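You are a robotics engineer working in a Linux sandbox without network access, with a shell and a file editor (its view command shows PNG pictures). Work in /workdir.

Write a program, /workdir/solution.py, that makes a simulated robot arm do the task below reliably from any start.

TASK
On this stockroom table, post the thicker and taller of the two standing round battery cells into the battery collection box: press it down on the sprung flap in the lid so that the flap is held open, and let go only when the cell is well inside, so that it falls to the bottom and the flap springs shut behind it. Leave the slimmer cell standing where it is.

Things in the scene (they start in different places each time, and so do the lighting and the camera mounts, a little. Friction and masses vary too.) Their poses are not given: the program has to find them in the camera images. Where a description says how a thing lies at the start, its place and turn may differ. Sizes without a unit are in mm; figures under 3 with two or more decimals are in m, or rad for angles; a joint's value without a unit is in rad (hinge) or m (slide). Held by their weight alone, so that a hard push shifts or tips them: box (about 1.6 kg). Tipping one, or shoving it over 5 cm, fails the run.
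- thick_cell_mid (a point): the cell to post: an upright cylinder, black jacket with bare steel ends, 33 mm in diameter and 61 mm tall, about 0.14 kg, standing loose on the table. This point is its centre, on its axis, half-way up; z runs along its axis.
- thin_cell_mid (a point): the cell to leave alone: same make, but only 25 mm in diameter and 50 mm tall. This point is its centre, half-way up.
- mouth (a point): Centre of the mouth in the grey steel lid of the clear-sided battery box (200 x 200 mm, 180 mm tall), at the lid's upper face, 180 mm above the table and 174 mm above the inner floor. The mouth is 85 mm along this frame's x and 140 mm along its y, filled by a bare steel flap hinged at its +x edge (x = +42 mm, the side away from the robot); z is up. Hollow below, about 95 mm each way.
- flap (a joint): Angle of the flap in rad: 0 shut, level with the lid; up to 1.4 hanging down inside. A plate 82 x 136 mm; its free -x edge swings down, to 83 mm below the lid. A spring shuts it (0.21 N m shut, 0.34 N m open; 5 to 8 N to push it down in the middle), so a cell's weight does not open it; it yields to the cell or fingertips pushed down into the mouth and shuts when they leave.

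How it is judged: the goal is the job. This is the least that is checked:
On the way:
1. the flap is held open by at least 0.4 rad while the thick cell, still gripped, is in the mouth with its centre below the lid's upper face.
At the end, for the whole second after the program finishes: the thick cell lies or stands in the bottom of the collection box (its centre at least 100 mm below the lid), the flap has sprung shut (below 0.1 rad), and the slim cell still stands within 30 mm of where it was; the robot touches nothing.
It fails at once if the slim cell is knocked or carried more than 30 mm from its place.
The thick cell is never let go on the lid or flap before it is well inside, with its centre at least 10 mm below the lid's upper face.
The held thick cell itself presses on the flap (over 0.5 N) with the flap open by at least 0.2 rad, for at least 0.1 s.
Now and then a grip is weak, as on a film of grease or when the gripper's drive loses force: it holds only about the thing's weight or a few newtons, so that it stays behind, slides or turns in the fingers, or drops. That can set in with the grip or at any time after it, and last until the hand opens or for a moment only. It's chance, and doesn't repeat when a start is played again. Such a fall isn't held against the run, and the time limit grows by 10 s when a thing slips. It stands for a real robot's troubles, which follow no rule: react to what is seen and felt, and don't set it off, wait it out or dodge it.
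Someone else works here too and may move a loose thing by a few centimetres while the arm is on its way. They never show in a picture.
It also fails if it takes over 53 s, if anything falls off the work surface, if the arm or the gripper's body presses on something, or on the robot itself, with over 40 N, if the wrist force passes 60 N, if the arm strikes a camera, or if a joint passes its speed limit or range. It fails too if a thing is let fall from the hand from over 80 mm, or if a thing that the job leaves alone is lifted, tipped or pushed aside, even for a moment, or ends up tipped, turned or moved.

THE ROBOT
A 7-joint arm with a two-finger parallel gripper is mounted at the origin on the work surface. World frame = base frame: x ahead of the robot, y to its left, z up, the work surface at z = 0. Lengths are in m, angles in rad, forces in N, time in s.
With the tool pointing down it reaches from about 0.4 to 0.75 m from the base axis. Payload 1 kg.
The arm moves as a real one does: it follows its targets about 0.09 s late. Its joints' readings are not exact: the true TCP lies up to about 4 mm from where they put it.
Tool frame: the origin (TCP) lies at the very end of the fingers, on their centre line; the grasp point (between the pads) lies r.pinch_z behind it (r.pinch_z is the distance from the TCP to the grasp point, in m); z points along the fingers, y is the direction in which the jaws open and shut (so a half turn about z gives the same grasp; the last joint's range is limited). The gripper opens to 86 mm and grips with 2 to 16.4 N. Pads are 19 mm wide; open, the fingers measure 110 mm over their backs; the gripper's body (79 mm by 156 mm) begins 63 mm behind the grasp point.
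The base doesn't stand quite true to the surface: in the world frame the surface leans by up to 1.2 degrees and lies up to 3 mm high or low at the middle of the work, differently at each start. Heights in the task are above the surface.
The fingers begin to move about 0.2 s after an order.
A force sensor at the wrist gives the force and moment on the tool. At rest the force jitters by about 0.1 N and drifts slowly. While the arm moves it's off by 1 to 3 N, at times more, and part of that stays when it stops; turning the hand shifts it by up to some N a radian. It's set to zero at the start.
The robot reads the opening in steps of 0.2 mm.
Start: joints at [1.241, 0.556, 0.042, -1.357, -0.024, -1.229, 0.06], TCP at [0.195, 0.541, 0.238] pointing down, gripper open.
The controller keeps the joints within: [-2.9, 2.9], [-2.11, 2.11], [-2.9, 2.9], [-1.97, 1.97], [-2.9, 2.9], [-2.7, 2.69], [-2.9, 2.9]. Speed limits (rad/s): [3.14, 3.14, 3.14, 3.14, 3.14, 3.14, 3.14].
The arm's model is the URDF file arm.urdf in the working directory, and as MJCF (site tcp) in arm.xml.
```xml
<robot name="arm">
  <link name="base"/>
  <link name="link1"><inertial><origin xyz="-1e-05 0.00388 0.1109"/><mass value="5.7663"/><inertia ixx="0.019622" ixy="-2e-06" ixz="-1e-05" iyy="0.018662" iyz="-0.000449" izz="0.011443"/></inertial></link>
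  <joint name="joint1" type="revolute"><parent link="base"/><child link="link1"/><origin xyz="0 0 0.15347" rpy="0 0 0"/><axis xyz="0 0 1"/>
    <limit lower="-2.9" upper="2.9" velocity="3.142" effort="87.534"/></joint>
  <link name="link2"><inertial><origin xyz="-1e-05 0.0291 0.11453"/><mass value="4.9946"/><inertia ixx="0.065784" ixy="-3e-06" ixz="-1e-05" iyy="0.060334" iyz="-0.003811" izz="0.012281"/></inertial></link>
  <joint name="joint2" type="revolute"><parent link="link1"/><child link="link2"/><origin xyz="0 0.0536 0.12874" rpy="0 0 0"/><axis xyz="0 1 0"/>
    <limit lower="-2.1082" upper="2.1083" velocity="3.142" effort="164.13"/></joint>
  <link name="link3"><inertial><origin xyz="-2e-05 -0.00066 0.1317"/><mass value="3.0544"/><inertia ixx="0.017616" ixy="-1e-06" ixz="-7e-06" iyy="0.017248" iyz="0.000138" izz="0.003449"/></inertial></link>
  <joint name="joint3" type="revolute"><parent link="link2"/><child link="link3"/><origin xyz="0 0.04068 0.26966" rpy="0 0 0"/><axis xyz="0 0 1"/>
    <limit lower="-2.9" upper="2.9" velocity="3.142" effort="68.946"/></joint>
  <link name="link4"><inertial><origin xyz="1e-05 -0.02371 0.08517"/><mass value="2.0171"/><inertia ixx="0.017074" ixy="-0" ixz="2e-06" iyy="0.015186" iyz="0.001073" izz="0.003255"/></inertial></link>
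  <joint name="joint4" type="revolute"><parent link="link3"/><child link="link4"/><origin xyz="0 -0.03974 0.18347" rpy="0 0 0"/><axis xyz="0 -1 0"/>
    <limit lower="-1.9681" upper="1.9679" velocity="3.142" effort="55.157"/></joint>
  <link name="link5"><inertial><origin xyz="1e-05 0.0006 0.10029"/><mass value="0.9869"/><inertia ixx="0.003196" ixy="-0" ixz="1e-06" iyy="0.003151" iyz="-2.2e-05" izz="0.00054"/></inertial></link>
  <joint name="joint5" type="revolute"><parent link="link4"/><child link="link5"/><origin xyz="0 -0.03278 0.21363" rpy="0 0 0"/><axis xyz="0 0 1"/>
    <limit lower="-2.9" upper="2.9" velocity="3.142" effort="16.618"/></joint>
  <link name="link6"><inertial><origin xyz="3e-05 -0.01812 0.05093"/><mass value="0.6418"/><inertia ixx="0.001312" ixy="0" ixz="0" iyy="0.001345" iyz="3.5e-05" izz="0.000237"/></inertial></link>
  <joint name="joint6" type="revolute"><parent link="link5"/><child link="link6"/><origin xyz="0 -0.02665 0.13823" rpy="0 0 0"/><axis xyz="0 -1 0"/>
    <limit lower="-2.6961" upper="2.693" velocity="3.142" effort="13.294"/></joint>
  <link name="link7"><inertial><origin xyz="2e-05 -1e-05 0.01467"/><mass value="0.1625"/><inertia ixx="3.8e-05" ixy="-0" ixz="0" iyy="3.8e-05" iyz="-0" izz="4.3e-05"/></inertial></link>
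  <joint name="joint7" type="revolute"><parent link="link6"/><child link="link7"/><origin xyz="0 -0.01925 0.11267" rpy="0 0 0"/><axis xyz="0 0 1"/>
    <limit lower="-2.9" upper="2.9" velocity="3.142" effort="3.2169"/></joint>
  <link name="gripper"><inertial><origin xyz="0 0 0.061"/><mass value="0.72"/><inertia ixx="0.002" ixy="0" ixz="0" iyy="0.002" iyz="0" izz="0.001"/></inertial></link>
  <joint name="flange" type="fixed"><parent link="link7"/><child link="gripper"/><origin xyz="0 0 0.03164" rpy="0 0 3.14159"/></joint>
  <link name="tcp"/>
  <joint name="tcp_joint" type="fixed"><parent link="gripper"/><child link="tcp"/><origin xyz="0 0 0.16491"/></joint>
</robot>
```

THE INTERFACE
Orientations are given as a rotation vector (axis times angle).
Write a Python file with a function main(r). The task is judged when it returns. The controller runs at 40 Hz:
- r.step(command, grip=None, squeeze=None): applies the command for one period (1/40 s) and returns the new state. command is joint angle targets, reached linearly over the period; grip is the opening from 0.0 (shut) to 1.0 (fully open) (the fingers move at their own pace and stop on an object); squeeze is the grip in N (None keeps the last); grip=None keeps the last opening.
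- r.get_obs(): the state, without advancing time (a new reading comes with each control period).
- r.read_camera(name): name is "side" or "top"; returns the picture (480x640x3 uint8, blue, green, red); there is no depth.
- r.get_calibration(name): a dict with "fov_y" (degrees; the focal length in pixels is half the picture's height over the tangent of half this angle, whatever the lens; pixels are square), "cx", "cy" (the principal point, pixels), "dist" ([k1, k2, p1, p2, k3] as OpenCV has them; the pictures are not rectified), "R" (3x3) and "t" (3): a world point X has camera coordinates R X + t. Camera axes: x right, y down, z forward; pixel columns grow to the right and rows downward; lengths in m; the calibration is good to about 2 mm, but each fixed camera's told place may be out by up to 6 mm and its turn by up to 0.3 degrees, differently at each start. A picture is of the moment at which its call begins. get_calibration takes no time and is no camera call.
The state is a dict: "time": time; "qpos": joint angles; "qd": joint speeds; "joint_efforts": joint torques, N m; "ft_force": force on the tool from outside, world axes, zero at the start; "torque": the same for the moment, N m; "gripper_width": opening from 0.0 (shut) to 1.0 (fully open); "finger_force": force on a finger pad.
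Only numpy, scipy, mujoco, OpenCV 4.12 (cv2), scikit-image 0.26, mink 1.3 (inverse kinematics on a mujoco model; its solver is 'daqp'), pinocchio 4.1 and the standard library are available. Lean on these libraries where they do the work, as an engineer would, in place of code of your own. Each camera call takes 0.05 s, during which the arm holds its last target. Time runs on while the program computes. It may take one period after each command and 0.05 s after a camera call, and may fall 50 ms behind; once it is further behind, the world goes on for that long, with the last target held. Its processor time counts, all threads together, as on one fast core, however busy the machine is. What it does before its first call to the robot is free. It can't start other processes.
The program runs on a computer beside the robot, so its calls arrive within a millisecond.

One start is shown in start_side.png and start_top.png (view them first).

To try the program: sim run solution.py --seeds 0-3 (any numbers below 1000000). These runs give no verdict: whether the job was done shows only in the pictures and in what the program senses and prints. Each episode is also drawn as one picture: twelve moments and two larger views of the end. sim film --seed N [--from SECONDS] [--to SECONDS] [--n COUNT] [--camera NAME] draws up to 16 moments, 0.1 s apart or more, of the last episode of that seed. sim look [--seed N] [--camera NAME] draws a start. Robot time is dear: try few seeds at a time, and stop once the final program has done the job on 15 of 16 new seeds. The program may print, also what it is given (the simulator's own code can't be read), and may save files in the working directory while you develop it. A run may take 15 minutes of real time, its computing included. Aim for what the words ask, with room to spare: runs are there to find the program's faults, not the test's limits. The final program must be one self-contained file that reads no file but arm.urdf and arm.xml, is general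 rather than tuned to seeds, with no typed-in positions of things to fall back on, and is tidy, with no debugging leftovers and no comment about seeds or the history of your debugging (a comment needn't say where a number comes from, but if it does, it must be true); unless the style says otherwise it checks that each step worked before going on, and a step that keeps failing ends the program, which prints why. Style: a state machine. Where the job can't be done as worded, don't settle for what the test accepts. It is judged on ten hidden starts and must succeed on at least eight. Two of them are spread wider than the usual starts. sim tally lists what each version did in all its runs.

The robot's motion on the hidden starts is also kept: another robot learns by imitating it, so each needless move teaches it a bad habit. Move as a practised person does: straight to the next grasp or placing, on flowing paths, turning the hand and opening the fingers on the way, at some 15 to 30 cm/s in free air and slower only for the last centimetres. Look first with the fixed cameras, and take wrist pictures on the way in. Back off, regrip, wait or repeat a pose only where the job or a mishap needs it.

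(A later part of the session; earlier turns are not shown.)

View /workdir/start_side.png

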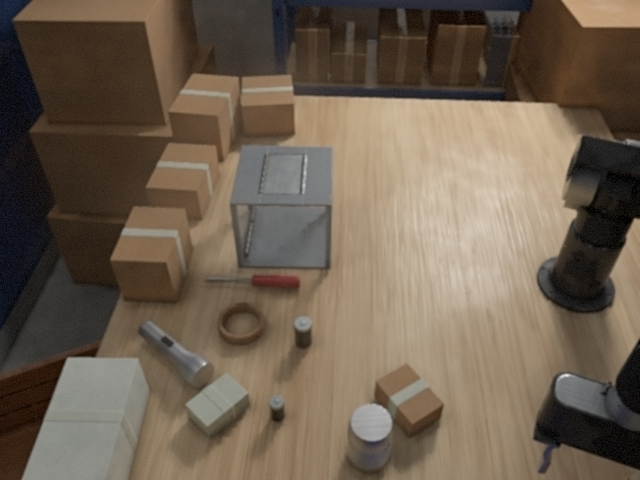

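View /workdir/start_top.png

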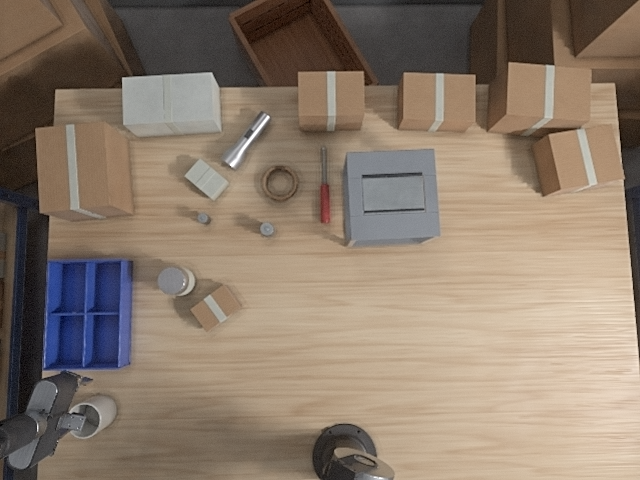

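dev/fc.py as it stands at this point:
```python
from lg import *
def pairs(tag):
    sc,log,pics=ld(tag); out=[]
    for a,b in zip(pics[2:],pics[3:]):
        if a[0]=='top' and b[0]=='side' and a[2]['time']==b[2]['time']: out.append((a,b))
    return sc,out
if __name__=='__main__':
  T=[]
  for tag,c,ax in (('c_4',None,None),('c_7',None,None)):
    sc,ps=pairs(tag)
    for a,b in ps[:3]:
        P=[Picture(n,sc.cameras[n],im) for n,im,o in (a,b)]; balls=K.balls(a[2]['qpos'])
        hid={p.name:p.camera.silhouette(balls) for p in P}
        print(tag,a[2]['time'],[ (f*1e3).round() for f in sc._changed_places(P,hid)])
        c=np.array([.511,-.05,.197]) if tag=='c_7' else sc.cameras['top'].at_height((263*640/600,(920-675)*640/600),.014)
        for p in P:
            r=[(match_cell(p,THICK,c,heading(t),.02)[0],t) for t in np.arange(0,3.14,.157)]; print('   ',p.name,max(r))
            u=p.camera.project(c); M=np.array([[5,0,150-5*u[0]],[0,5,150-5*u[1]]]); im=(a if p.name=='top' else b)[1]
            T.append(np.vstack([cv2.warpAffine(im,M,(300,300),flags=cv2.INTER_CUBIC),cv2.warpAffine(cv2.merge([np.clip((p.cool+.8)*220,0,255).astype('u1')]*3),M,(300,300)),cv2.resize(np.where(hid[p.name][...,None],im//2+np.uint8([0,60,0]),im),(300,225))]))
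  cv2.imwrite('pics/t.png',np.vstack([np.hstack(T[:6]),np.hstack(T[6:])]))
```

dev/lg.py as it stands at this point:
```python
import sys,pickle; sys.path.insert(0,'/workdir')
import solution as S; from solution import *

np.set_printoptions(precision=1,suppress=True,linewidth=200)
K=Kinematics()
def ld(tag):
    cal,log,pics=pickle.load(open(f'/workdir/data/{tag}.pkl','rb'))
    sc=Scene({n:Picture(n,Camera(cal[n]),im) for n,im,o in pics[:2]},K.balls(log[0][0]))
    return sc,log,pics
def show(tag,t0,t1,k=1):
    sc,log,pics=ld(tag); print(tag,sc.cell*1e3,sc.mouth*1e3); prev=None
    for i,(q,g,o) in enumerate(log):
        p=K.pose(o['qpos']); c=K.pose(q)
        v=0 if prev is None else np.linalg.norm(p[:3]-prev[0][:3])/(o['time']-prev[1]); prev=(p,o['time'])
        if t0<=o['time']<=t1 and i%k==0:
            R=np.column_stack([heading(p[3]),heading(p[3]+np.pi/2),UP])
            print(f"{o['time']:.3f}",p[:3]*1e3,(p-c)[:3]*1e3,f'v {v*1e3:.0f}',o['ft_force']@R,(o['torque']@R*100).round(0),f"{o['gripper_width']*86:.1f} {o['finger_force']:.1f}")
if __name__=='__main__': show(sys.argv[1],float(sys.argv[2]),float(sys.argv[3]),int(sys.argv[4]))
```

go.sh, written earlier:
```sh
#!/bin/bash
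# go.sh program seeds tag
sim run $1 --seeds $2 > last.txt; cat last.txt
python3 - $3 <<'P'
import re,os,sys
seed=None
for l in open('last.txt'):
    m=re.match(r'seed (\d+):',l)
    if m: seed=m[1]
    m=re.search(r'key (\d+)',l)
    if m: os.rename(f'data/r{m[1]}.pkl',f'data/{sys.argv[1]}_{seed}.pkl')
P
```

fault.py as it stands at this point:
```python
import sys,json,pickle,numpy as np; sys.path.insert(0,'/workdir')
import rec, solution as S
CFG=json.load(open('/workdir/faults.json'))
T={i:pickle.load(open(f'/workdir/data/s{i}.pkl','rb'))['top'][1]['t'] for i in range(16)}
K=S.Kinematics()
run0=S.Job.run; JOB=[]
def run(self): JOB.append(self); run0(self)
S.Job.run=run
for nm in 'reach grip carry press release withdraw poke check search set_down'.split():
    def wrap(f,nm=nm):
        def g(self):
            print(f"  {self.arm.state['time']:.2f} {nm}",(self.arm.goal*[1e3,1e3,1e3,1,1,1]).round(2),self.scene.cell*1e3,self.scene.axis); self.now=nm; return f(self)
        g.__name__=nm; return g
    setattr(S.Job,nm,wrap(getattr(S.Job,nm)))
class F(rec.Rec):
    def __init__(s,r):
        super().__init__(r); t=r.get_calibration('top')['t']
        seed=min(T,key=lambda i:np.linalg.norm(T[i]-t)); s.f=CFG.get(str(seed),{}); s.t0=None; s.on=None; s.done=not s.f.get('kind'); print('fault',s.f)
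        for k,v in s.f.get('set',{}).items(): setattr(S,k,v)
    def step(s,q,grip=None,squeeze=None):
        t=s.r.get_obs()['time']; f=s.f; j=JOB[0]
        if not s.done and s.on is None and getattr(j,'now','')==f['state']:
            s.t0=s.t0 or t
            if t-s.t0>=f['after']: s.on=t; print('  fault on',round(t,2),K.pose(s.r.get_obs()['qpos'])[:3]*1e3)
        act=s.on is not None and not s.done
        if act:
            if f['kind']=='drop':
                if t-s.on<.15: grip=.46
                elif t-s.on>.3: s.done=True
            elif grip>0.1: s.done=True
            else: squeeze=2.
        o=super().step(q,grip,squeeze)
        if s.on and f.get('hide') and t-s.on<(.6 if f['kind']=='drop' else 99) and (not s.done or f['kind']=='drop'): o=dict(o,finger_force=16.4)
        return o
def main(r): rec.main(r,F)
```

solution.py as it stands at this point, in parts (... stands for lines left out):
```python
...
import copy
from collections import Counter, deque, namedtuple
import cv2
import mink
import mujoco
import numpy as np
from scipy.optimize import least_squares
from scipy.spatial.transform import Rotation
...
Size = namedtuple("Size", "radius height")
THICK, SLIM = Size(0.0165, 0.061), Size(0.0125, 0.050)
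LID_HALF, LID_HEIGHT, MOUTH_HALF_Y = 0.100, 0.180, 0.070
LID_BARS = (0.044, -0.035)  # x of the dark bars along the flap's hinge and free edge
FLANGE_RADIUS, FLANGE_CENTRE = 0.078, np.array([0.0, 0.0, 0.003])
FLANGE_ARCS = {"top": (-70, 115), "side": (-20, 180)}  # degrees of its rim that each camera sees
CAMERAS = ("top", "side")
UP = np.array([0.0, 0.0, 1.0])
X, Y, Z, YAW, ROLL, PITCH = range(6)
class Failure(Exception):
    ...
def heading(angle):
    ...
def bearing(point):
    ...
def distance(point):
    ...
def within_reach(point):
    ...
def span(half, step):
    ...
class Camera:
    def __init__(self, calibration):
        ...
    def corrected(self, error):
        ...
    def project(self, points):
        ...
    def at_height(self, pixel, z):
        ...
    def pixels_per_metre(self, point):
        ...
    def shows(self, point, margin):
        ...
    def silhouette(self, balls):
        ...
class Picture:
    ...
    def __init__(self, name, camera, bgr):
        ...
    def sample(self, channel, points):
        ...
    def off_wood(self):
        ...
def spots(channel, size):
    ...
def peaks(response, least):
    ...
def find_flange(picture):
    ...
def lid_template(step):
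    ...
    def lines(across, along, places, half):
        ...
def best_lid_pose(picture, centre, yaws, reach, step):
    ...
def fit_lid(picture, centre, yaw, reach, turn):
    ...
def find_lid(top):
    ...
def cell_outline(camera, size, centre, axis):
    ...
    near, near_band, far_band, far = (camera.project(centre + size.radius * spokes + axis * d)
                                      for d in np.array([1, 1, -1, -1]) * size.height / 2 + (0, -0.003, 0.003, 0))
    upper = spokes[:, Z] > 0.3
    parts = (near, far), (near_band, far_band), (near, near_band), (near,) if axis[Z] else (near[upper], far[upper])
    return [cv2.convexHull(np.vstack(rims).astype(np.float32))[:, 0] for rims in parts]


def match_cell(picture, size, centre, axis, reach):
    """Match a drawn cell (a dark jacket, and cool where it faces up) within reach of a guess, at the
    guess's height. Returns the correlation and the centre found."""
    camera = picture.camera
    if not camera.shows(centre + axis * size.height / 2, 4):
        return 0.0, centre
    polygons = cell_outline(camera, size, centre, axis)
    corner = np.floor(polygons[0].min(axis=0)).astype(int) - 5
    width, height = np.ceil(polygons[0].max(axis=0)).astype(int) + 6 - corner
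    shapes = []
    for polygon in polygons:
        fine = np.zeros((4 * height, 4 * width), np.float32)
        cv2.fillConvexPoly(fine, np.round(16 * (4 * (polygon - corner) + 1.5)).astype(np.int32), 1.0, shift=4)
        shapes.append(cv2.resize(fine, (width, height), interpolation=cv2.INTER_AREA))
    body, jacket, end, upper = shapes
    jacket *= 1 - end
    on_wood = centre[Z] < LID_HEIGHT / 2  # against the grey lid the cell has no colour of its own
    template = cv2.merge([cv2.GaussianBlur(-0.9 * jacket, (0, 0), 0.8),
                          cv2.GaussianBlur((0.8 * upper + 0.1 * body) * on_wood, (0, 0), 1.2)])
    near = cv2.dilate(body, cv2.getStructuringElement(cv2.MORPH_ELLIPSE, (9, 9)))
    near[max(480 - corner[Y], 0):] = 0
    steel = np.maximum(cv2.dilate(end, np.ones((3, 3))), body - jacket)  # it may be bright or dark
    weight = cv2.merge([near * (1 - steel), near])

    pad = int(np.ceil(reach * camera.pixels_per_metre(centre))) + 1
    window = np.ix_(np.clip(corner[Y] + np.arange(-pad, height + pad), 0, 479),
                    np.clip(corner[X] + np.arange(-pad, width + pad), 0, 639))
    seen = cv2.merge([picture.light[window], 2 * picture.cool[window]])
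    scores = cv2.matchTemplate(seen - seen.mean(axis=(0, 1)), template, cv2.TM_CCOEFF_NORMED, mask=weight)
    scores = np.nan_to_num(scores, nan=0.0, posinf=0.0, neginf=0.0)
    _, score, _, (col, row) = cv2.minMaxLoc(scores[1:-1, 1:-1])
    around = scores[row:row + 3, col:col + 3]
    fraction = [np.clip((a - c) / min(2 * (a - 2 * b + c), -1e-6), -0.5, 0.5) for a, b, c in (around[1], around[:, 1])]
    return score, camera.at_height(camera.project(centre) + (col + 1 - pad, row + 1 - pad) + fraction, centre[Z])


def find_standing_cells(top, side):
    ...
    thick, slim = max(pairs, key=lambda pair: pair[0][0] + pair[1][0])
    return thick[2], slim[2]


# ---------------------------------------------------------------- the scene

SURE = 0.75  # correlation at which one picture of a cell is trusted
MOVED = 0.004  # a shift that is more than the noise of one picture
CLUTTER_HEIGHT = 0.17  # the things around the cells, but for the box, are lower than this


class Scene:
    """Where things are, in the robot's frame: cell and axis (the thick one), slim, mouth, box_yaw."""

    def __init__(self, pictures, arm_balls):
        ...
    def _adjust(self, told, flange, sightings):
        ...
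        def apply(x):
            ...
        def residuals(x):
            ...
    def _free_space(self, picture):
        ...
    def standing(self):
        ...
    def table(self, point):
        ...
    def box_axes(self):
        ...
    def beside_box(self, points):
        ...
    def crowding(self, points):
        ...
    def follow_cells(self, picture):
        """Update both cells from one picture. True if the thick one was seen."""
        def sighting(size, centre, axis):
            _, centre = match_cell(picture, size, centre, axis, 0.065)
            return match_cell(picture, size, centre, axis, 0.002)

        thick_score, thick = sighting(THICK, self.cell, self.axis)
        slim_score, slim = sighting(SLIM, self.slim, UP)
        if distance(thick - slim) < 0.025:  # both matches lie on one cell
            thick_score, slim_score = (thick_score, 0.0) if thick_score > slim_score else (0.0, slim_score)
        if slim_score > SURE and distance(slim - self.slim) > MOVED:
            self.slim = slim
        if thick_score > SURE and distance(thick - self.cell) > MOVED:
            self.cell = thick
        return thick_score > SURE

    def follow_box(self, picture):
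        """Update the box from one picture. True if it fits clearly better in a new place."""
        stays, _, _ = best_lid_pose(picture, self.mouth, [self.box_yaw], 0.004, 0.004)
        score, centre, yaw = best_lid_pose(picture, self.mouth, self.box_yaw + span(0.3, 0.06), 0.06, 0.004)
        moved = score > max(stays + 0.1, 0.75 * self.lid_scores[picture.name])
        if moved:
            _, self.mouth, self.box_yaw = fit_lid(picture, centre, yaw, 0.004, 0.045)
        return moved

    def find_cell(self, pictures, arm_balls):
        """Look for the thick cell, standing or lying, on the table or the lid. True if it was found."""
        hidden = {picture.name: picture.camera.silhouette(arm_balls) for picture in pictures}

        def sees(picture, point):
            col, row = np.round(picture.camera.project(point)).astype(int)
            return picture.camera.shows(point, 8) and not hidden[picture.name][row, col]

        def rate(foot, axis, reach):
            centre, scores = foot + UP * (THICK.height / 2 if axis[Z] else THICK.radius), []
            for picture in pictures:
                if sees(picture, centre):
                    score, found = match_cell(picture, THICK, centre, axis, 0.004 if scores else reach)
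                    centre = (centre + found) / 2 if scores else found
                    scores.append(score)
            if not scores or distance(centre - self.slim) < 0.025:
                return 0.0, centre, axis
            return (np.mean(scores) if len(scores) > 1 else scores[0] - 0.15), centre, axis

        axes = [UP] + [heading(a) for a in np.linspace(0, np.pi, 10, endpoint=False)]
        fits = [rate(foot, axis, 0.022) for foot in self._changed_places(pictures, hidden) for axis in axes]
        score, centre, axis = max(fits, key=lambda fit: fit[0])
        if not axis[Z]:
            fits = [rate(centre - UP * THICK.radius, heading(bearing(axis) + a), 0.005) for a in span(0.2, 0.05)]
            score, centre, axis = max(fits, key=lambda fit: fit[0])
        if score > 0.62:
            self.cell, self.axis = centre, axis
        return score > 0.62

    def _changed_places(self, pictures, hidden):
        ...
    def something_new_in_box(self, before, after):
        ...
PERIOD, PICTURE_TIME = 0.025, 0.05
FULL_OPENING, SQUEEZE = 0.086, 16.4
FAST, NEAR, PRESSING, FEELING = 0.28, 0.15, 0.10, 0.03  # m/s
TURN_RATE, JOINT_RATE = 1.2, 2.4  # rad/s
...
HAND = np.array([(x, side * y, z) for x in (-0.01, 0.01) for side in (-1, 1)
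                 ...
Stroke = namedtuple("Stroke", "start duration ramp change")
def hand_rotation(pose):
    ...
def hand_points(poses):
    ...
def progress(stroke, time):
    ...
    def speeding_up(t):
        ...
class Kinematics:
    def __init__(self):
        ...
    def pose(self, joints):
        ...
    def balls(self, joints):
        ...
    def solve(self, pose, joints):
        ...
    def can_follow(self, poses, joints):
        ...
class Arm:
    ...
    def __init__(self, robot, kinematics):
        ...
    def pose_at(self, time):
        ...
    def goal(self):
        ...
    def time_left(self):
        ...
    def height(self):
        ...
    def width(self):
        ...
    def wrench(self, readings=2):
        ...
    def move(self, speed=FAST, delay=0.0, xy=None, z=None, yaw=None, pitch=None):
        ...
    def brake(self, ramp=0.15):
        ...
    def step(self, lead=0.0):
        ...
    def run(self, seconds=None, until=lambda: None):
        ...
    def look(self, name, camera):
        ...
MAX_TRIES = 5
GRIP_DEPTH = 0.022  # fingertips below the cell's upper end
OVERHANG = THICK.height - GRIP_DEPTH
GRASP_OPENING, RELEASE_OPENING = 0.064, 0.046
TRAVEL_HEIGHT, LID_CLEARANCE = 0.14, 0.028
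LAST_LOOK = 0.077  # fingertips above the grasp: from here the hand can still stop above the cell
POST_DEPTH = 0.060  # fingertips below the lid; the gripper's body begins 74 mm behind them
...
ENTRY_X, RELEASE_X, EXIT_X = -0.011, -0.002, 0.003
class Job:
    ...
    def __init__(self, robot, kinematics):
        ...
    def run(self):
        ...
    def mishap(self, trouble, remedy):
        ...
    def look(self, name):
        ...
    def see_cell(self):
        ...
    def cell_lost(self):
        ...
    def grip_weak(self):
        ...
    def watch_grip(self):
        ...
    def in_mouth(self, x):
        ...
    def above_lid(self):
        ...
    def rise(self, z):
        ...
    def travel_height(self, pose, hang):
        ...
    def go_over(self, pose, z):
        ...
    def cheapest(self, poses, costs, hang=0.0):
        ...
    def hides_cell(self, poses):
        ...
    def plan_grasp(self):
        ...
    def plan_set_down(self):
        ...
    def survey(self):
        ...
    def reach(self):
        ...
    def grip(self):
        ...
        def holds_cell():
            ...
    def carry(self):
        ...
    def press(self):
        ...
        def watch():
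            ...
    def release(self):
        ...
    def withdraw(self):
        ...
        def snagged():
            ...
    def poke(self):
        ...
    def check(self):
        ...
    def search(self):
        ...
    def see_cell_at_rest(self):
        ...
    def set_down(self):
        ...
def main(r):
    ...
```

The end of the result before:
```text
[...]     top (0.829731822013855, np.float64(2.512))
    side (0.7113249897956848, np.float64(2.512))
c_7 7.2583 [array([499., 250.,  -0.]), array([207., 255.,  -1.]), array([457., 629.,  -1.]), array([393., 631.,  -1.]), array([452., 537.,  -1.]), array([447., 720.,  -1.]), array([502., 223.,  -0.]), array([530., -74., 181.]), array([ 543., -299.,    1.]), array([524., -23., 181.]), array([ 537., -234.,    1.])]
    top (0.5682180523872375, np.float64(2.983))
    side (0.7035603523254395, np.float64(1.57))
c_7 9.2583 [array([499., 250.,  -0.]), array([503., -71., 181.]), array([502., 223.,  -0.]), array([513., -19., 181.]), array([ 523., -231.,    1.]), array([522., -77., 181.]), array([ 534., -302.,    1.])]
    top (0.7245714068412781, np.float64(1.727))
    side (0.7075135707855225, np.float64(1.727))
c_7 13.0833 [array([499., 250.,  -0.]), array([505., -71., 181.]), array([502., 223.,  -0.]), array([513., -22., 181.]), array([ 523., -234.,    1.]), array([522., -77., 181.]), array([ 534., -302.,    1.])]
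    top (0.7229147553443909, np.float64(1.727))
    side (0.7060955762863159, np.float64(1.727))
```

```bash
cd /workdir; python3 - <<'E'
s=open('solution.py').read()
def rep(a,b):
    global s
    assert s.count(a)==1,a
    s=s.replace(a,b)
rep("def match_cell(picture, size, centre, axis, reach):","def match_cell(picture, size, centre, axis, reach, avoid=None):")
rep("guess's height. Returns the correlation and the centre found.","guess's height and away from a point to avoid. Returns the correlation and the centre found.")
rep('''    _, score, _, (col, row) = cv2.minMaxLoc(scores[1:-1, 1:-1])
''','''    if avoid is not None:
        offset = camera.project(avoid) - camera.project(centre) + pad
        cv2.circle(scores, [round(v) for v in offset], round(0.02 * camera.pixels_per_metre(avoid)), 0.0, -1)
    _, score, _, (col, row) = cv2.minMaxLoc(scores[1:-1, 1:-1])
''')
a=s.index("        def sighting(size"); b=s.index("    def follow_box")
s=s[:a]+'''        def sighting(size, rival_size, centre, axis, avoid):
            _, found = match_cell(picture, size, centre, axis, 0.065, avoid)
            score, found = match_cell(picture, size, found, axis, 0.002)
            rival_score, _ = match_cell(picture, rival_size, found, axis, 0.005)
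            seen = score > max(SURE, rival_score)
            return seen, found if seen and distance(found - centre) > MOVED else centre

        seen, self.cell = sighting(THICK, SLIM, self.cell, self.axis, self.slim)
        _, self.slim = sighting(SLIM, THICK, self.slim, UP, self.cell)
        return seen

'''+s[b:]
rep("seen[:5]","seen[:7]")
open('solution.py','w').write(s)
E
cat > dev/fp.py <<'E'
from fc import *
import time,builtins
best=[]
def mx(*a,**k):
    r=builtins.max(*a,**k)
    if isinstance(r,tuple) and len(r)==3: best.append(r)
    return r
S.max=mx
for i in range(15):
    sc,log,pics=ld(f'a_{i}'); P={n:Picture(n,sc.cameras[n],im) for n,im,o in pics[-2:]}
    t=time.process_time(); r=sc.find_cell([P['top'],P['side']],K.balls(log[-1][0])); print(i,r,round(best[-1][0],2),best[-1][1]*1e3,best[-1][2],round(time.process_time()-t,2),end=' | ')
    sc,log,pics=ld(f'a_{i}'); c=sc.cell
    for n,im,o in pics[2:4]:
        t=time.process_time(); print(sc.follow_cells(Picture(n,sc.cameras[n],im)),round((time.process_time()-t)*1e3),end=' ')
    print((sc.cell-c)*1e3)
for tag in ('c_4','c_5','c_6','c_7'):
    sc,ps=pairs(tag)
    for a,b in ps:
        r=sc.find_cell([Picture(n,sc.cameras[n],im) for n,im,o in (a,b)],K.balls(a[2]['qpos'])); print(tag,r,round(best[-1][0],2),best[-1][1]*1e3,best[-1][2])
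E
python3 dev/fp.py
```

```text
0 False 0.37 [267.5 610.6  19.9] [1.  0.3 0. ] 0.56 | True 16 True 21 [0. 0. 0.]
1 False 0.0 [ 623.9 -279.1  193.7] [-0.4  0.9  0. ] 0.31 | True 19 True 22 [0. 0. 0.]
2 False 0.26 [399.4 -14.5  15.3] [0.4 0.9 0. ] 0.29 | True 16 True 21 [16.8 -9.5  0. ]
3 False 0.41 [395.6 604.8  14.1] [ 1. -0.  0.] 0.5 | True 33 True 41 [-12.8  21.7   0. ]
4 False 0.48 [ 586.8 -219.6   29.8] [0. 0. 1.] 0.98 | True 25 True 38 [0. 0. 0.]
5 False 0.4 [340.5 598.   34.4] [0. 0. 1.] 0.39 | True 15 True 20 [0. 0. 0.]
6 False 0.37 [731.1 -70.7  15.7] [-0.5  0.8  0. ] 0.3 | True 16 True 22 [0. 0. 0.]
7 False 0.0 [ 544.2 -133.6  197.2] [0.7 0.7 0. ] 0.84 | True 24 True 32 [0. 0. 0.]
8 False 0.38 [457.4 614.4  13.8] [1. 0. 0.] 0.42 | True 15 True 20 [ 9.  13.9  0. ]
9 False 0.48 [265.4 620.4  10.5] [1. 0. 0.] 0.52 | True 15 True 20 [-18.5 -10.    0. ]
10 False 0.35 [356.2  81.8  13.4] [0.1 1.  0. ] 0.17 | True 15 True 19 [0. 0. 0.]
11 False 0.42 [ 399.7 -203.7  212.7] [0. 0. 1.] 0.42 | True 19 True 28 [0. 0. 0.]
12 False 0.44 [394.6 618.2  10.3] [1. 0. 0.] 0.45 | True 16 True 20 [0. 0. 0.]
13 False 0.5 [396.3 623.6  15.5] [1. 0. 0.] 0.51 | True 14 True 18 [-17.3 -27.2  -0. ]
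14 False 0.44 [ 584.6 -295.   201.1] [1.  0.1 0. ] 0.44 | True 15 True 20 [0. 0. 0.]
c_4 False 0.57 [485.  160.4  13.4] [-0.8  0.5  0. ]
c_4 True 0.77 [484.9 159.7  13.3] [-0.8  0.6  0. ]
c_4 True 0.77 [484.9 159.8  13.4] [-0.8  0.6  0. ]
c_5 True 0.72 [416.2 198.7  29.9] [0. 0. 1.]
c_5 True 0.72 [412.2 198.6  29.9] [0. 0. 1.]
c_6 True 0.72 [ 594.9 -131.5  209.9] [0. 0. 1.]
c_7 True 0.64 [517.8 -20.9 211.2] [0. 0. 1.]
c_7 True 0.68 [510.9 -52.4 197.2] [-0.  1.  0.]
c_7 True 0.68 [511.  -53.  197.2] [-0.  1.  0.]
c_7 True 0.68 [511.1 -53.9 197.2] [-0.  1.  0.]
```

```bash
cd /workdir; python3 - <<'E'
s=open('solution.py').read()
def rep(a,b):
    global s
    assert s.count(a)==1,a
    s=s.replace(a,b)
rep('''            return (np.mean(scores) if len(scores) > 1 else scores[0] - 0.15), centre, axis
''','''            # One view alone can mislead, above all on the lid, where colour does not tell standing from lying.
            doubt = 0.0 if len(scores) > 1 else 0.35 if self.beside_box(centre) < 0 else 0.15
            return np.mean(scores) - doubt, centre, axis
''')
rep('''        if score > 0.62:
            self.cell, self.axis = centre, axis
        return score > 0.62''','''        if score > FOUND:
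            self.cell, self.axis = centre, axis
        return score > FOUND''')
rep("MOVED = 0.004","FOUND = 0.6  # mean correlation at which two pictures of it are\nMOVED = 0.004")
open('solution.py','w').write(s)
s=open('fault.py').read()
s=s.replace("        if not s.done and s.on is None and getattr","        if getattr(j,'now','')!=f.get('state'): s.t0=None\n        if not s.done and s.on is None and getattr")
open('fault.py','w').write(s)
E
./go.sh fault.py 4-7 d | grep -v drawn; sim tally | tail -2; ls -t pics | head -4
```

```text
seed 4: ran (26.31 s, 1.28 s of it while the program computed)
  peaks (forces smoothed over 0.04 s; joint_speed as a share of its limit): {'wrist_N': 7.43, 'joint_speed': 0.77}
  printed:
    fault {'kind': 'drop', 'state': 'carry', 'after': 0.55, 'hide': 1}
      0.00 reach [193.5 540.4 231.7   1.2   0.    0. ] [443.6 201.6  27.2] [0. 0. 1.]
      2.87 grip [443.6 201.6  35.7   1.2   0.    0. ] [443.6 201.6  27.2] [0. 0. 1.]
      3.29 carry [443.6 201.6  35.7   1.2   0.    0. ] [443.6 201.6  27.2] [0. 0. 1.]
      fault on 3.87 [443.9 201.1 105.8]
    4.3 s: the cell slipped out of the fingers
      4.32 search [452.5 109.7 248.1   0.9   0.    0. ] [443.6 201.6  27.2] [0. 0. 1.]
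      7.52 reach [ 405.7 -108.8  270.     0.2    0.     0. ] [485.7 160.   13.4] [-0.8  0.6  0. ]
      10.71 grip [483.3 161.8   9.4  -0.6   0.   -0.7] [485.7 160.   13.4] [-0.8  0.6  0. ]
      11.13 set_down [483.3 161.8   9.4  -0.6   0.   -0.7] [485.7 160.   13.4] [-0.8  0.6  0. ]
      16.93 search [489.7 250.4  35.3  -1.1   0.    0. ] [489.7 250.4  26.8] [0. 0. 1.]
      18.33 reach [489.7 250.4 101.8  -1.1   0.    0. ] [491.5 247.2  26.8] [0. 0. 1.]
      19.21 grip [491.5 247.2  35.3  -1.1   0.    0. ] [491.5 247.2  26.8] [0. 0. 1.]
      19.63 carry [491.5 247.2  35.3  -1.1   0.    0. ] [491.5 247.2  26.8] [0. 0. 1.]
      21.83 press [ 467.8 -161.3  246.    -0.     0.     0. ] [491.5 247.2  26.8] [0. 0. 1.]
      23.46 release [ 476.8 -161.3  119.    -0.     0.     0. ] [491.5 247.2  26.8] [0. 0. 1.]
      23.83 withdraw [ 476.8 -161.3  119.    -0.     0.     0. ] [491.5 247.2  26.8] [0. 0. 1.]
      24.96 check [ 481.8 -161.4  214.    -0.     0.     0. ] [491.5 247.2  26.8] [0. 0. 1.]
    Done: the cell is in the box and the flap has shut.
    key 19402629
seed 5: stopped at 10.56 s: the force at the wrist passed 60 N (10.56 s, 1.15 s of it while the program computed)
  peaks (forces smoothed over 0.04 s; joint_speed as a share of its limit): {'wrist_N': 62.5, 'joint_speed': 0.67}
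  printed:
    fault {'kind': 'drop', 'state': 'carry', 'after': 1.0, 'hide': 1}
      0.00 reach [194.2 541.2 238.2   1.2   0.    0. ] [421.2 198.5  29.9] [0. 0. 1.]
      2.81 grip [421.2 198.5  38.4   1.2   0.    0. ] [421.2 198.5  29.9] [0. 0. 1.]
      3.23 carry [421.2 198.5  38.4   1.2   0.    0. ] [421.2 198.5  29.9] [0. 0. 1.]
      fault on 4.23 [435.6 159.9 220.7]
    4.7 s: the cell slipped out of the fingers
      4.68 search [489.   -4.5 242.7   0.3  -0.   -0. ] [421.2 198.5  29.9] [0. 0. 1.]
      8.07 reach [ 366.7 -204.8  266.7   -0.     0.     0. ] [530.3  14.8  13.7] [-0.9  0.4  0. ]
    key 19380682
seed 6: ran (28.57 s, 1.05 s of it while the program computed)
  peaks (forces smoothed over 0.04 s; joint_speed as a share of its limit): {'wrist_N': 7.72, 'joint_speed': 0.66}
  printed:
    fault {'kind': 'drop', 'state': 'carry', 'after': 1.7, 'hide': 1}
      0.00 reach [193.9 541.3 238.2   1.2   0.    0. ] [605.5 110.1  28.9] [0. 0. 1.]
      3.47 grip [605.5 110.1  37.4   1.6   0.    0. ] [605.5 110.1  28.9] [0. 0. 1.]
      3.89 carry [605.5 110.1  37.4   1.6   0.    0. ] [605.5 110.1  28.9] [0. 0. 1.]
      fault on 5.59 [616.7 -41.  246.7]
    6.1 s: the cell slipped out of the fingers
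      6.07 search [ 624.  -152.9  246.4   -0.1   -0.    -0. ] [605.5 110.1  28.9] [0. 0. 1.]
      9.73 reach [ 310.1 -283.3  270.4   -0.2    0.     0. ] [ 629.  -139.5  195.9] [-0.  1.  0.]
      11.97 grip [ 628.9 -136.5  191.9   -1.5    0.    -0.5] [ 629.  -139.5  195.9] [-0.  1.  0.]
      12.39 set_down [ 628.9 -136.5  191.9   -1.5    0.    -0.5] [ 629.  -139.5  195.9] [-0.  1.  0.]
      18.02 search [ 444.9 -151.6   38.1   -1.9    0.     0. ] [ 444.9 -151.6   29.6] [0. 0. 1.]
      19.42 reach [ 444.9 -151.6  104.6   -1.9    0.     0. ] [ 447.2 -147.5   29.6] [0. 0. 1.]
      22.02 grip [ 447.2 -147.5   38.1   -0.7    0.     0. ] [ 447.2 -147.5   29.6] [0. 0. 1.]
      22.45 carry [ 447.2 -147.5   38.1   -0.7    0.     0. ] [ 447.2 -147.5   29.6] [0. 0. 1.]
      24.10 press [ 624.1 -155.3  246.4   -0.1    0.     0. ] [ 447.2 -147.5   29.6] [0. 0. 1.]
      25.73 release [ 633.  -156.4  119.4   -0.1    0.     0. ] [ 447.2 -147.5   29.6] [0. 0. 1.]
      26.10 withdraw [ 633.  -156.4  119.4   -0.1    0.     0. ] [ 447.2 -147.5   29.6] [0. 0. 1.]
      27.23 check [ 638.  -157.   214.4   -0.1    0.     0. ] [ 447.2 -147.5   29.6] [0. 0. 1.]
    Done: the cell is in the box and the flap has shut.
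    key 19410383
seed 7: ran (28.03 s, 1.33 s of it while the program computed)
  peaks (forces smoothed over 0.04 s; joint_speed as a share of its limit): {'wrist_N': 7.18, 'joint_speed': 0.77}
  printed:
    fault {'kind': 'drop', 'state': 'press', 'after': 0.0, 'hide': 1}
      0.00 reach [193.9 540.2 231.5   1.2   0.    0. ] [499.  250.3  30.4] [0. 0. 1.]
      2.86 grip [499.  250.3  38.9   1.2   0.    0. ] [499.  250.3  30.4] [0. 0. 1.]
      3.28 carry [499.  250.3  38.9   1.2   0.    0. ] [499.  250.3  30.4] [0. 0. 1.]
      5.26 press [550.  -89.9 247.7  -0.2   0.    0. ] [499.  250.3  30.4] [0. 0. 1.]
      fault on 5.26 [543.4 -54.7 248.2]
    5.7 s: the cell has slid down in the fingers
      5.71 set_down [550.  -89.9 217.7  -0.2  -0.   -0. ] [499.  250.3  30.4] [0. 0. 1.]
    5.8 s: the cell slipped out of the fingers
      5.76 search [550.2 -90.  214.4  -0.2  -0.   -0. ] [499.  250.3  30.4] [0. 0. 1.]
      9.83 reach [ 331.3 -258.2  271.7   -0.2    0.     0. ] [663.1 -20.8 197.2] [-0.4  0.9  0. ]
      12.19 grip [662.  -18.  193.2  -1.2   0.   -0.7] [663.1 -20.8 197.2] [-0.4  0.9  0. ]
      12.62 set_down [662.  -18.  193.2  -1.2   0.   -0.7] [663.1 -20.8 197.2] [-0.4  0.9  0. ]
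      18.57 search [ 557.  -294.5   40.1   -2.     0.     0. ] [ 557.  -294.5   31.6] [0. 0. 1.]
    Stopped: the cell slipped and is nowhere to be seen.
    key 19406262
4 run
version 5, fault.py: 4 runs, on seeds 4-7; peak wrist force 62 N, highest fall 176 mm, largest shift of a thing to be left alone 0 mm
The program as it stands hasn't run.
film_45_7.png
film_45_6.png
film_45_5.png
film_45_4.png
```

View /workdir/pics/film_45_5.png

View /workdir/pics/film_45_7.png

```bash
cd /workdir; python3 dev/lg.py d_5 9.9 11 2; python3 dev/lg.py d_4 14 17 4; python3 dev/lg.py d_7 15.5 18.6 4
```

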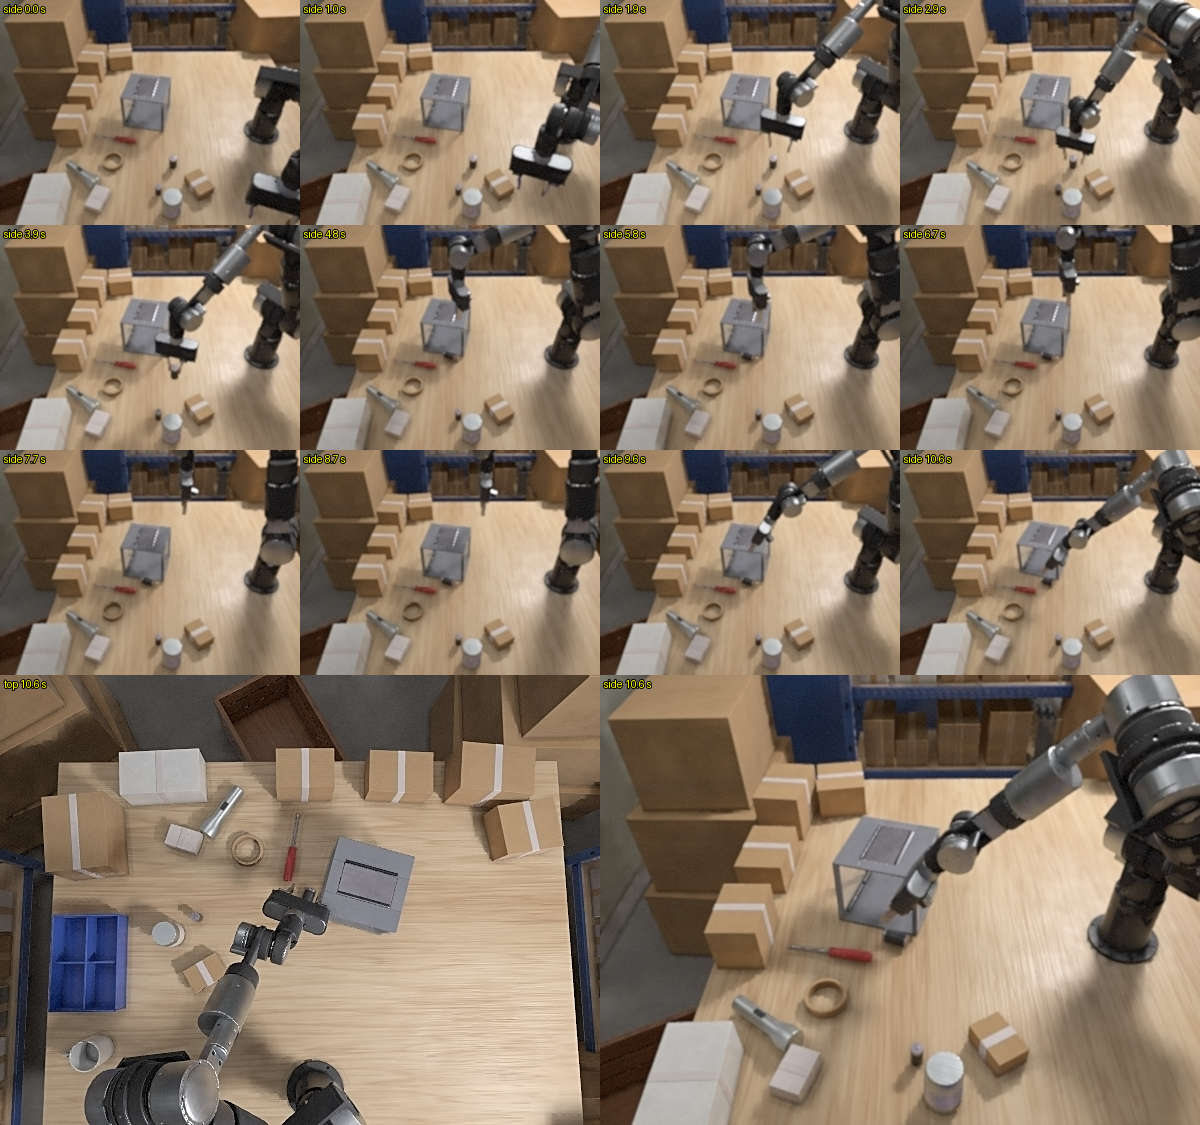

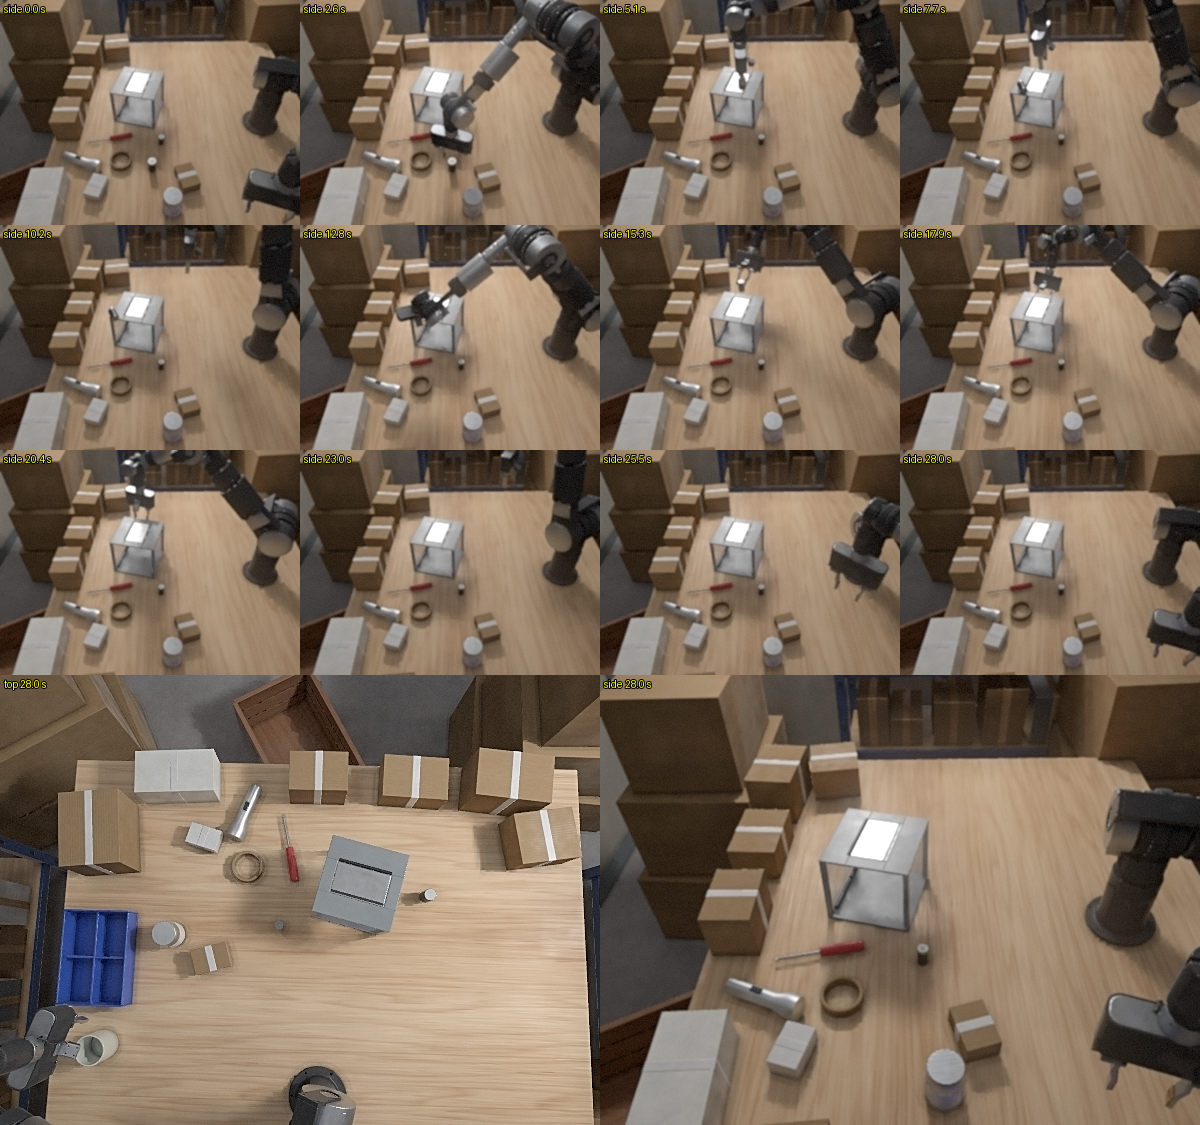

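```text
d_5 [421.2 198.5  29.9] [ 534.5 -117.5  175.7]
9.925 [528.6  20.4 187.1] [ 1.   4.5 13.2] v 124 [0.6 0.3 0.8] [-2. 22. -3.] 64.0 0.0
9.975 [529.3  19.9 181.9] [ 1.7  4.  15.5] v 81 [-15.6  -0.2  30.8] [-120.   25.  -56.] 64.0 16.2
10.025 [534.4  19.9 181.6] [ 6.7  3.9 22.7] v 113 [-16.9   1.9  43.9] [-116.  -77.  -39.] 64.0 21.5
10.075 [541.1  18.8 181.2] [13.5  2.8 29.8] v 147 [-19.9   1.2  60.9] [-191. -189.  -59.] 64.0 30.2
10.125 [542.8  21.1 172.1] [15.2  5.2 28.2] v 230 [ 4.   5.7 14.5] [ 82. -81.  28.] 64.0 3.8
10.175 [532.   24.2 152. ] [ 4.4  8.3 15.6] v 452 [-1.1  2.7  0.7] [35. 12. 32.] 64.0 1.5
10.225 [529.1  25.1 141.4] [ 1.5  9.2 12.6] v 143 [-3.4  3.9  4.5] [29. 28. 20.] 64.0 3.1
10.275 [532.4  25.4 136.8] [ 4.8  9.4 15.4] v 116 [-2.2  4.7  9.2] [32. -2. 24.] 64.0 4.1
10.325 [532.7  26.3 129.3] [ 5.  10.3 15.4] v 179 [-1.4  5.5  7.9] [ 37. -18.  35.] 64.0 3.6
10.375 [531.   26.3 120.4] [ 3.4 10.3 14. ] v 171 [-0.7  3.7  3.5] [35.  5. 29.] 64.0 2.2
10.425 [531.2  25.4 113.7] [ 3.6  9.4 14.8] v 127 [-1.4  5.3  4.8] [42. 11. 30.] 64.0 2.6
10.475 [534.2  23.6 111.5] [ 6.6  7.6 20.1] v 108 [-11.4   5.7  35.7] [-109.  -29.  -30.] 64.0 19.6
10.525 [539.9  20.8 111.7] [12.2  4.8 27.9] v 146 [-20.1   8.2  59.3] [-210.  -94.  -58.] 64.0 30.6
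d_4 [443.6 201.6  27.2] [ 478.8 -161.4  179. ]
14.008 [489.  250.4 114.7] [ 1.1 -3.5 21.8] v 280 [-1.3  3.9  0.9] [  5. -65. -11.] 33.0 16.2
14.108 [488.5 250.4  88.6] [ 0.7 -3.6 15.3] v 243 [-1.   5.5 -0.8] [  5. -69. -11.] 33.0 16.2
14.208 [487.8 250.3  69.6] [-0.1 -3.6  6.6] v 153 [-0.3  4.1 -0.5] [  5. -71. -12.] 33.0 16.2
14.308 [486.5 251.   60.7] [-1.4 -2.9  0.4] v 56 [-0.8  4.  -0.9] [  4. -70. -10.] 33.0 16.2
14.408 [485.9 252.5  59.5] [-2.  -1.5 -0.7] v 13 [-0.6  4.1  0.2] [  4. -64. -10.] 33.0 16.2
14.508 [487.4 253.4  59.9] [-0.5 -0.6  1.1] v 20 [-0.3  4.2  0.8] [  5. -62. -12.] 33.0 16.2
14.608 [488.2 253.6  58.6] [ 0.3 -0.4  2.5] v 23 [-0.3  4.1  0.7] [  5. -63. -12.] 33.0 16.2
14.708 [487.6 253.8  55.7] [-0.2 -0.1  2.6] v 32 [-0.9  3.9  0.1] [  4. -63. -11.] 33.0 16.2
14.808 [487.1 254.   52.8] [-0.7  0.   2.7] v 28 [-0.3  3.8  0.5] [  4. -64. -10.] 33.0 16.2
14.908 [487.3 254.   49.7] [-0.5  0.1  2.6] v 34 [-0.3  4.2 -0.2] [  4. -64. -11.] 33.0 16.2
15.008 [487.5 254.   46.6] [-0.3  0.   2.5] v 31 [-0.4  4.   0.3] [  4. -65. -11.] 33.0 16.2
15.108 [487.7 254.   43.6] [-0.2  0.   2.5] v 31 [-0.7  4.   0.1] [  5. -64. -11.] 33.0 16.2
15.208 [487.8 254.   40.6] [-0.1  0.   2.5] v 31 [-0.4  4.3  0.2] [  4. -63. -11.] 33.0 16.2
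15.308 [487.6 254.6  39. ] [-0.3  0.6  3.5] v 8 [0.4 4.1 5.1] [-6. -9. -7.] 33.0 16.2
15.408 [487.9 254.6  38.9] [0.  0.6 0.7] v 9 [0.8 3.5 8.9] [-19.  36.  -0.] 33.0 16.2
15.508 [488.7 254.3  37.6] [ 0.9  0.3 -1.5] v 64 [-0.5  4.9  0.7] [ 10. -50. -19.] 34.1 0.1
15.608 [487.4 254.1  36.7] [-0.5  0.1 -2.4] v 23 [-0.5  3.3  1.1] [  1. -49.  -6.] 48.4 0.0
15.708 [487.7 253.7  37. ] [-0.1 -0.2 -2. ] v 28 [-0.3  3.3  1.8] [  2. -44.  -9.] 61.6 0.0
15.808 [487.7 253.8  37.3] [-0.2 -0.1 -1.8] v 21 [-0.8  3.7  1.9] [  4. -43. -10.] 63.8 0.0
15.908 [487.2 253.6  36.9] [-0.7 -0.3 -2. ] v 25 [-0.7  3.7  1. ] [  2. -46.  -8.] 64.0 0.0
16.008 [490.7 253.   37.2] [ 2.6 -0.7 -1.6] v 35 [0.2 4.5 1.2] [  9. -46. -16.] 64.0 0.0
16.108 [490.7 252.2  37.4] [ 2.5 -1.1 -0.9] v 4 [-0.3  4.1  1. ] [  5. -43. -11.] 64.0 0.0
16.208 [490.6 252.8  37.8] [2.2 0.  0. ] v 12 [-1.3  3.5  1.5] [  6. -37. -10.] 64.0 0.0
16.308 [490.3 254.5  38.7] [1.6 2.2 1.4] v 21 [-0.9  4.   1.2] [  9. -29. -10.] 64.0 0.0
16.408 [489.8 255.2  38.7] [0.8 3.4 2. ] v 4 [-1.8  4.   1.2] [  9. -22.  -9.] 64.0 0.0
16.508 [489.6 255.   38.3] [0.3 3.7 2.1] v 6 [-1.7  4.1  1.3] [ 10. -17.  -8.] 64.0 0.0
16.608 [488.9 255.7  37.8] [-0.6  4.8  2.1] v 20 [-0.3  4.2  0.8] [10. -8. -7.] 64.0 0.0
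16.708 [487.4 258.5  38.7] [-2.2  8.   3.2] v 43 [-2.1  4.   0.4] [ 8.  0. -5.] 64.0 0.0
16.808 [488.3 260.8  40.7] [-1.4 10.3  5.4] v 8 [-2.9  4.3  1.4] [14.  6. -6.] 64.0 0.0
16.908 [488.6 256.7  39.4] [-1.1  6.3  4.1] v 74 [-2.5  3.9  1.1] [10.  5. -4.] 64.0 0.0
d_7 [499.  250.3  30.4] [560.7 -92.6 180.7]
15.542 [ 559.2 -294.6   97.5] [ 0.4 -3.7 19.6] v 245 [ 3.3 -2.7 -2.9] [ -6. -80.  -0.] 32.8 16.4
15.642 [ 558.9 -294.2   78.3] [ 0.1 -3.3 10.5] v 156 [ 3.7 -1.9 -2.8] [ -5. -80.  -2.] 32.8 16.4
15.742 [ 558.4 -293.    68.2] [-0.4 -2.1  3.1] v 67 [ 3.1 -1.8 -3.3] [ -7. -81.   0.] 32.8 16.4
15.842 [ 558.8 -292.    66.2] [ 0.  -1.1  1.3] v 9 [ 2.8 -2.3 -2.1] [ -6. -76.   1.] 32.8 16.4
15.942 [ 559.3 -291.6   66. ] [ 0.5 -0.7  2.5] v 9 [ 3.  -2.2 -1.7] [ -6. -73.  -0.] 32.8 16.4
16.042 [ 558.9 -291.1   63.8] [ 0.1 -0.2  3. ] v 31 [ 3.  -2.2 -1.4] [ -5. -74.  -1.] 32.8 16.4
16.142 [ 558.2 -290.2   60.3] [-0.6  0.8  2.4] v 40 [ 3.  -2.3 -1.9] [ -6. -75.  -0.] 32.8 16.4
16.242 [ 557.8 -289.6   56.9] [-1.   1.3  2.1] v 30 [ 3.3 -1.9 -2.4] [ -6. -77.  -1.] 32.8 16.4
16.342 [ 558.2 -290.1   54.3] [-0.6  0.9  2.4] v 32 [ 3.5 -2.1 -2.4] [ -5. -76.  -1.] 32.8 16.4
16.442 [ 558.4 -290.5   51.3] [-0.4  0.5  2.4] v 31 [ 3.1 -2.  -2. ] [ -6. -75.  -1.] 32.8 16.4
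16.542 [ 558.6 -290.6   48.3] [-0.2  0.3  2.4] v 29 [ 2.7 -2.  -2. ] [ -6. -75.  -1.] 32.8 16.4
16.642 [ 558.7 -290.7   45.3] [-0.1  0.2  2.5] v 29 [ 2.9 -2.1 -1.9] [ -5. -75.  -0.] 32.8 16.4
16.742 [ 558.8 -290.8   42.3] [-0.1  0.1  2.5] v 30 [ 3.  -1.9 -2. ] [ -6. -76.  -1.] 32.8 16.4
16.842 [ 558.8 -290.9   39.3] [-0.   0.1  2.4] v 30 [ 3.2 -2.4 -2.1] [ -6. -76.  -0.] 32.8 16.4
16.942 [ 559.1 -290.5   38.1] [0.3 0.5 3.8] v 3 [ 4.  -3.   2.8] [-12. -17.   9.] 32.8 16.4
17.042 [ 559.3 -290.5   38. ] [0.5 0.4 0.9] v 1 [ 4.1 -3.5  5.9] [-22.  29.  21.] 32.8 16.4
17.142 [ 559.6 -291.3   37. ] [ 0.8 -0.4 -1.1] v 55 [ 2.9 -2.1 -0. ] [ -6. -54.   1.] 34.1 0.0
17.242 [ 558.5 -290.6   35.3] [-0.3  0.3 -2.8] v 17 [ 3.4 -3.1 -1.4] [-12. -65.   7.] 48.4 0.0
17.342 [ 559.1 -291.3   36.4] [ 0.3 -0.4 -1.7] v 11 [ 3.2 -2.3 -0.1] [ -7. -54.   1.] 61.6 0.0
17.442 [ 558.3 -290.7   35.6] [-0.5  0.2 -2.5] v 11 [ 3.3 -2.6 -1.2] [ -9. -59.   4.] 63.8 0.0
17.542 [ 558.5 -291.2   36.2] [-0.3 -0.2 -2. ] v 20 [ 3.1 -2.2 -1.1] [ -5. -59.   0.] 64.0 0.0
17.642 [ 558.6 -293.2   35.7] [ 0.  -1.9 -2.6] v 27 [ 3.5 -1.4 -1.3] [ -4. -60.  -3.] 64.0 0.0
17.742 [ 558.2 -294.2   36.8] [-0.2 -2.5 -1.7] v 13 [ 3.5 -1.9 -1.1] [ -5. -57.  -2.] 64.0 0.0
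17.842 [ 558.9 -293.6   38.1] [ 0.7 -1.5 -0.7] v 21 [ 3.5 -2.2 -1.5] [ -5. -50.  -2.] 64.0 0.0
17.942 [ 560.3 -292.1   39.9] [2.4 0.5 0.9] v 28 [ 2.4 -1.6  0.1] [ -6. -42.  -3.] 64.0 0.0
18.042 [ 560.9 -291.2   40.8] [3.2 2.  1.5] v 6 [ 3.2 -1.4  0.4] [ -7. -35.  -3.] 64.0 0.0
18.142 [ 560.5 -291.2   41.1] [3.1 2.4 1.5] v 4 [ 2.9 -2.6 -0.3] [ -6. -29.  -4.] 64.0 0.0
18.242 [ 560.8 -290.3   41.3] [3.6 3.7 1.5] v 19 [ 2.6 -1.9  1. ] [ -5. -22.  -4.] 64.0 0.0
18.342 [ 562.1 -287.3   41.3] [5.  7.1 1.3] v 38 [ 2.1 -2.6  0.5] [ -5. -12.  -5.] 64.0 0.0
18.442 [ 563.2 -285.8   41.7] [6.3 8.6 1.7] v 8 [ 1.9 -1.8  1.1] [-3. -5. -4.] 64.0 0.0
18.542 [ 559.6 -289.3   41.1] [2.7 5.2 1. ] v 60 [ 1.8 -2.7  0.6] [-8. -6. -4.] 64.0 0.0
```

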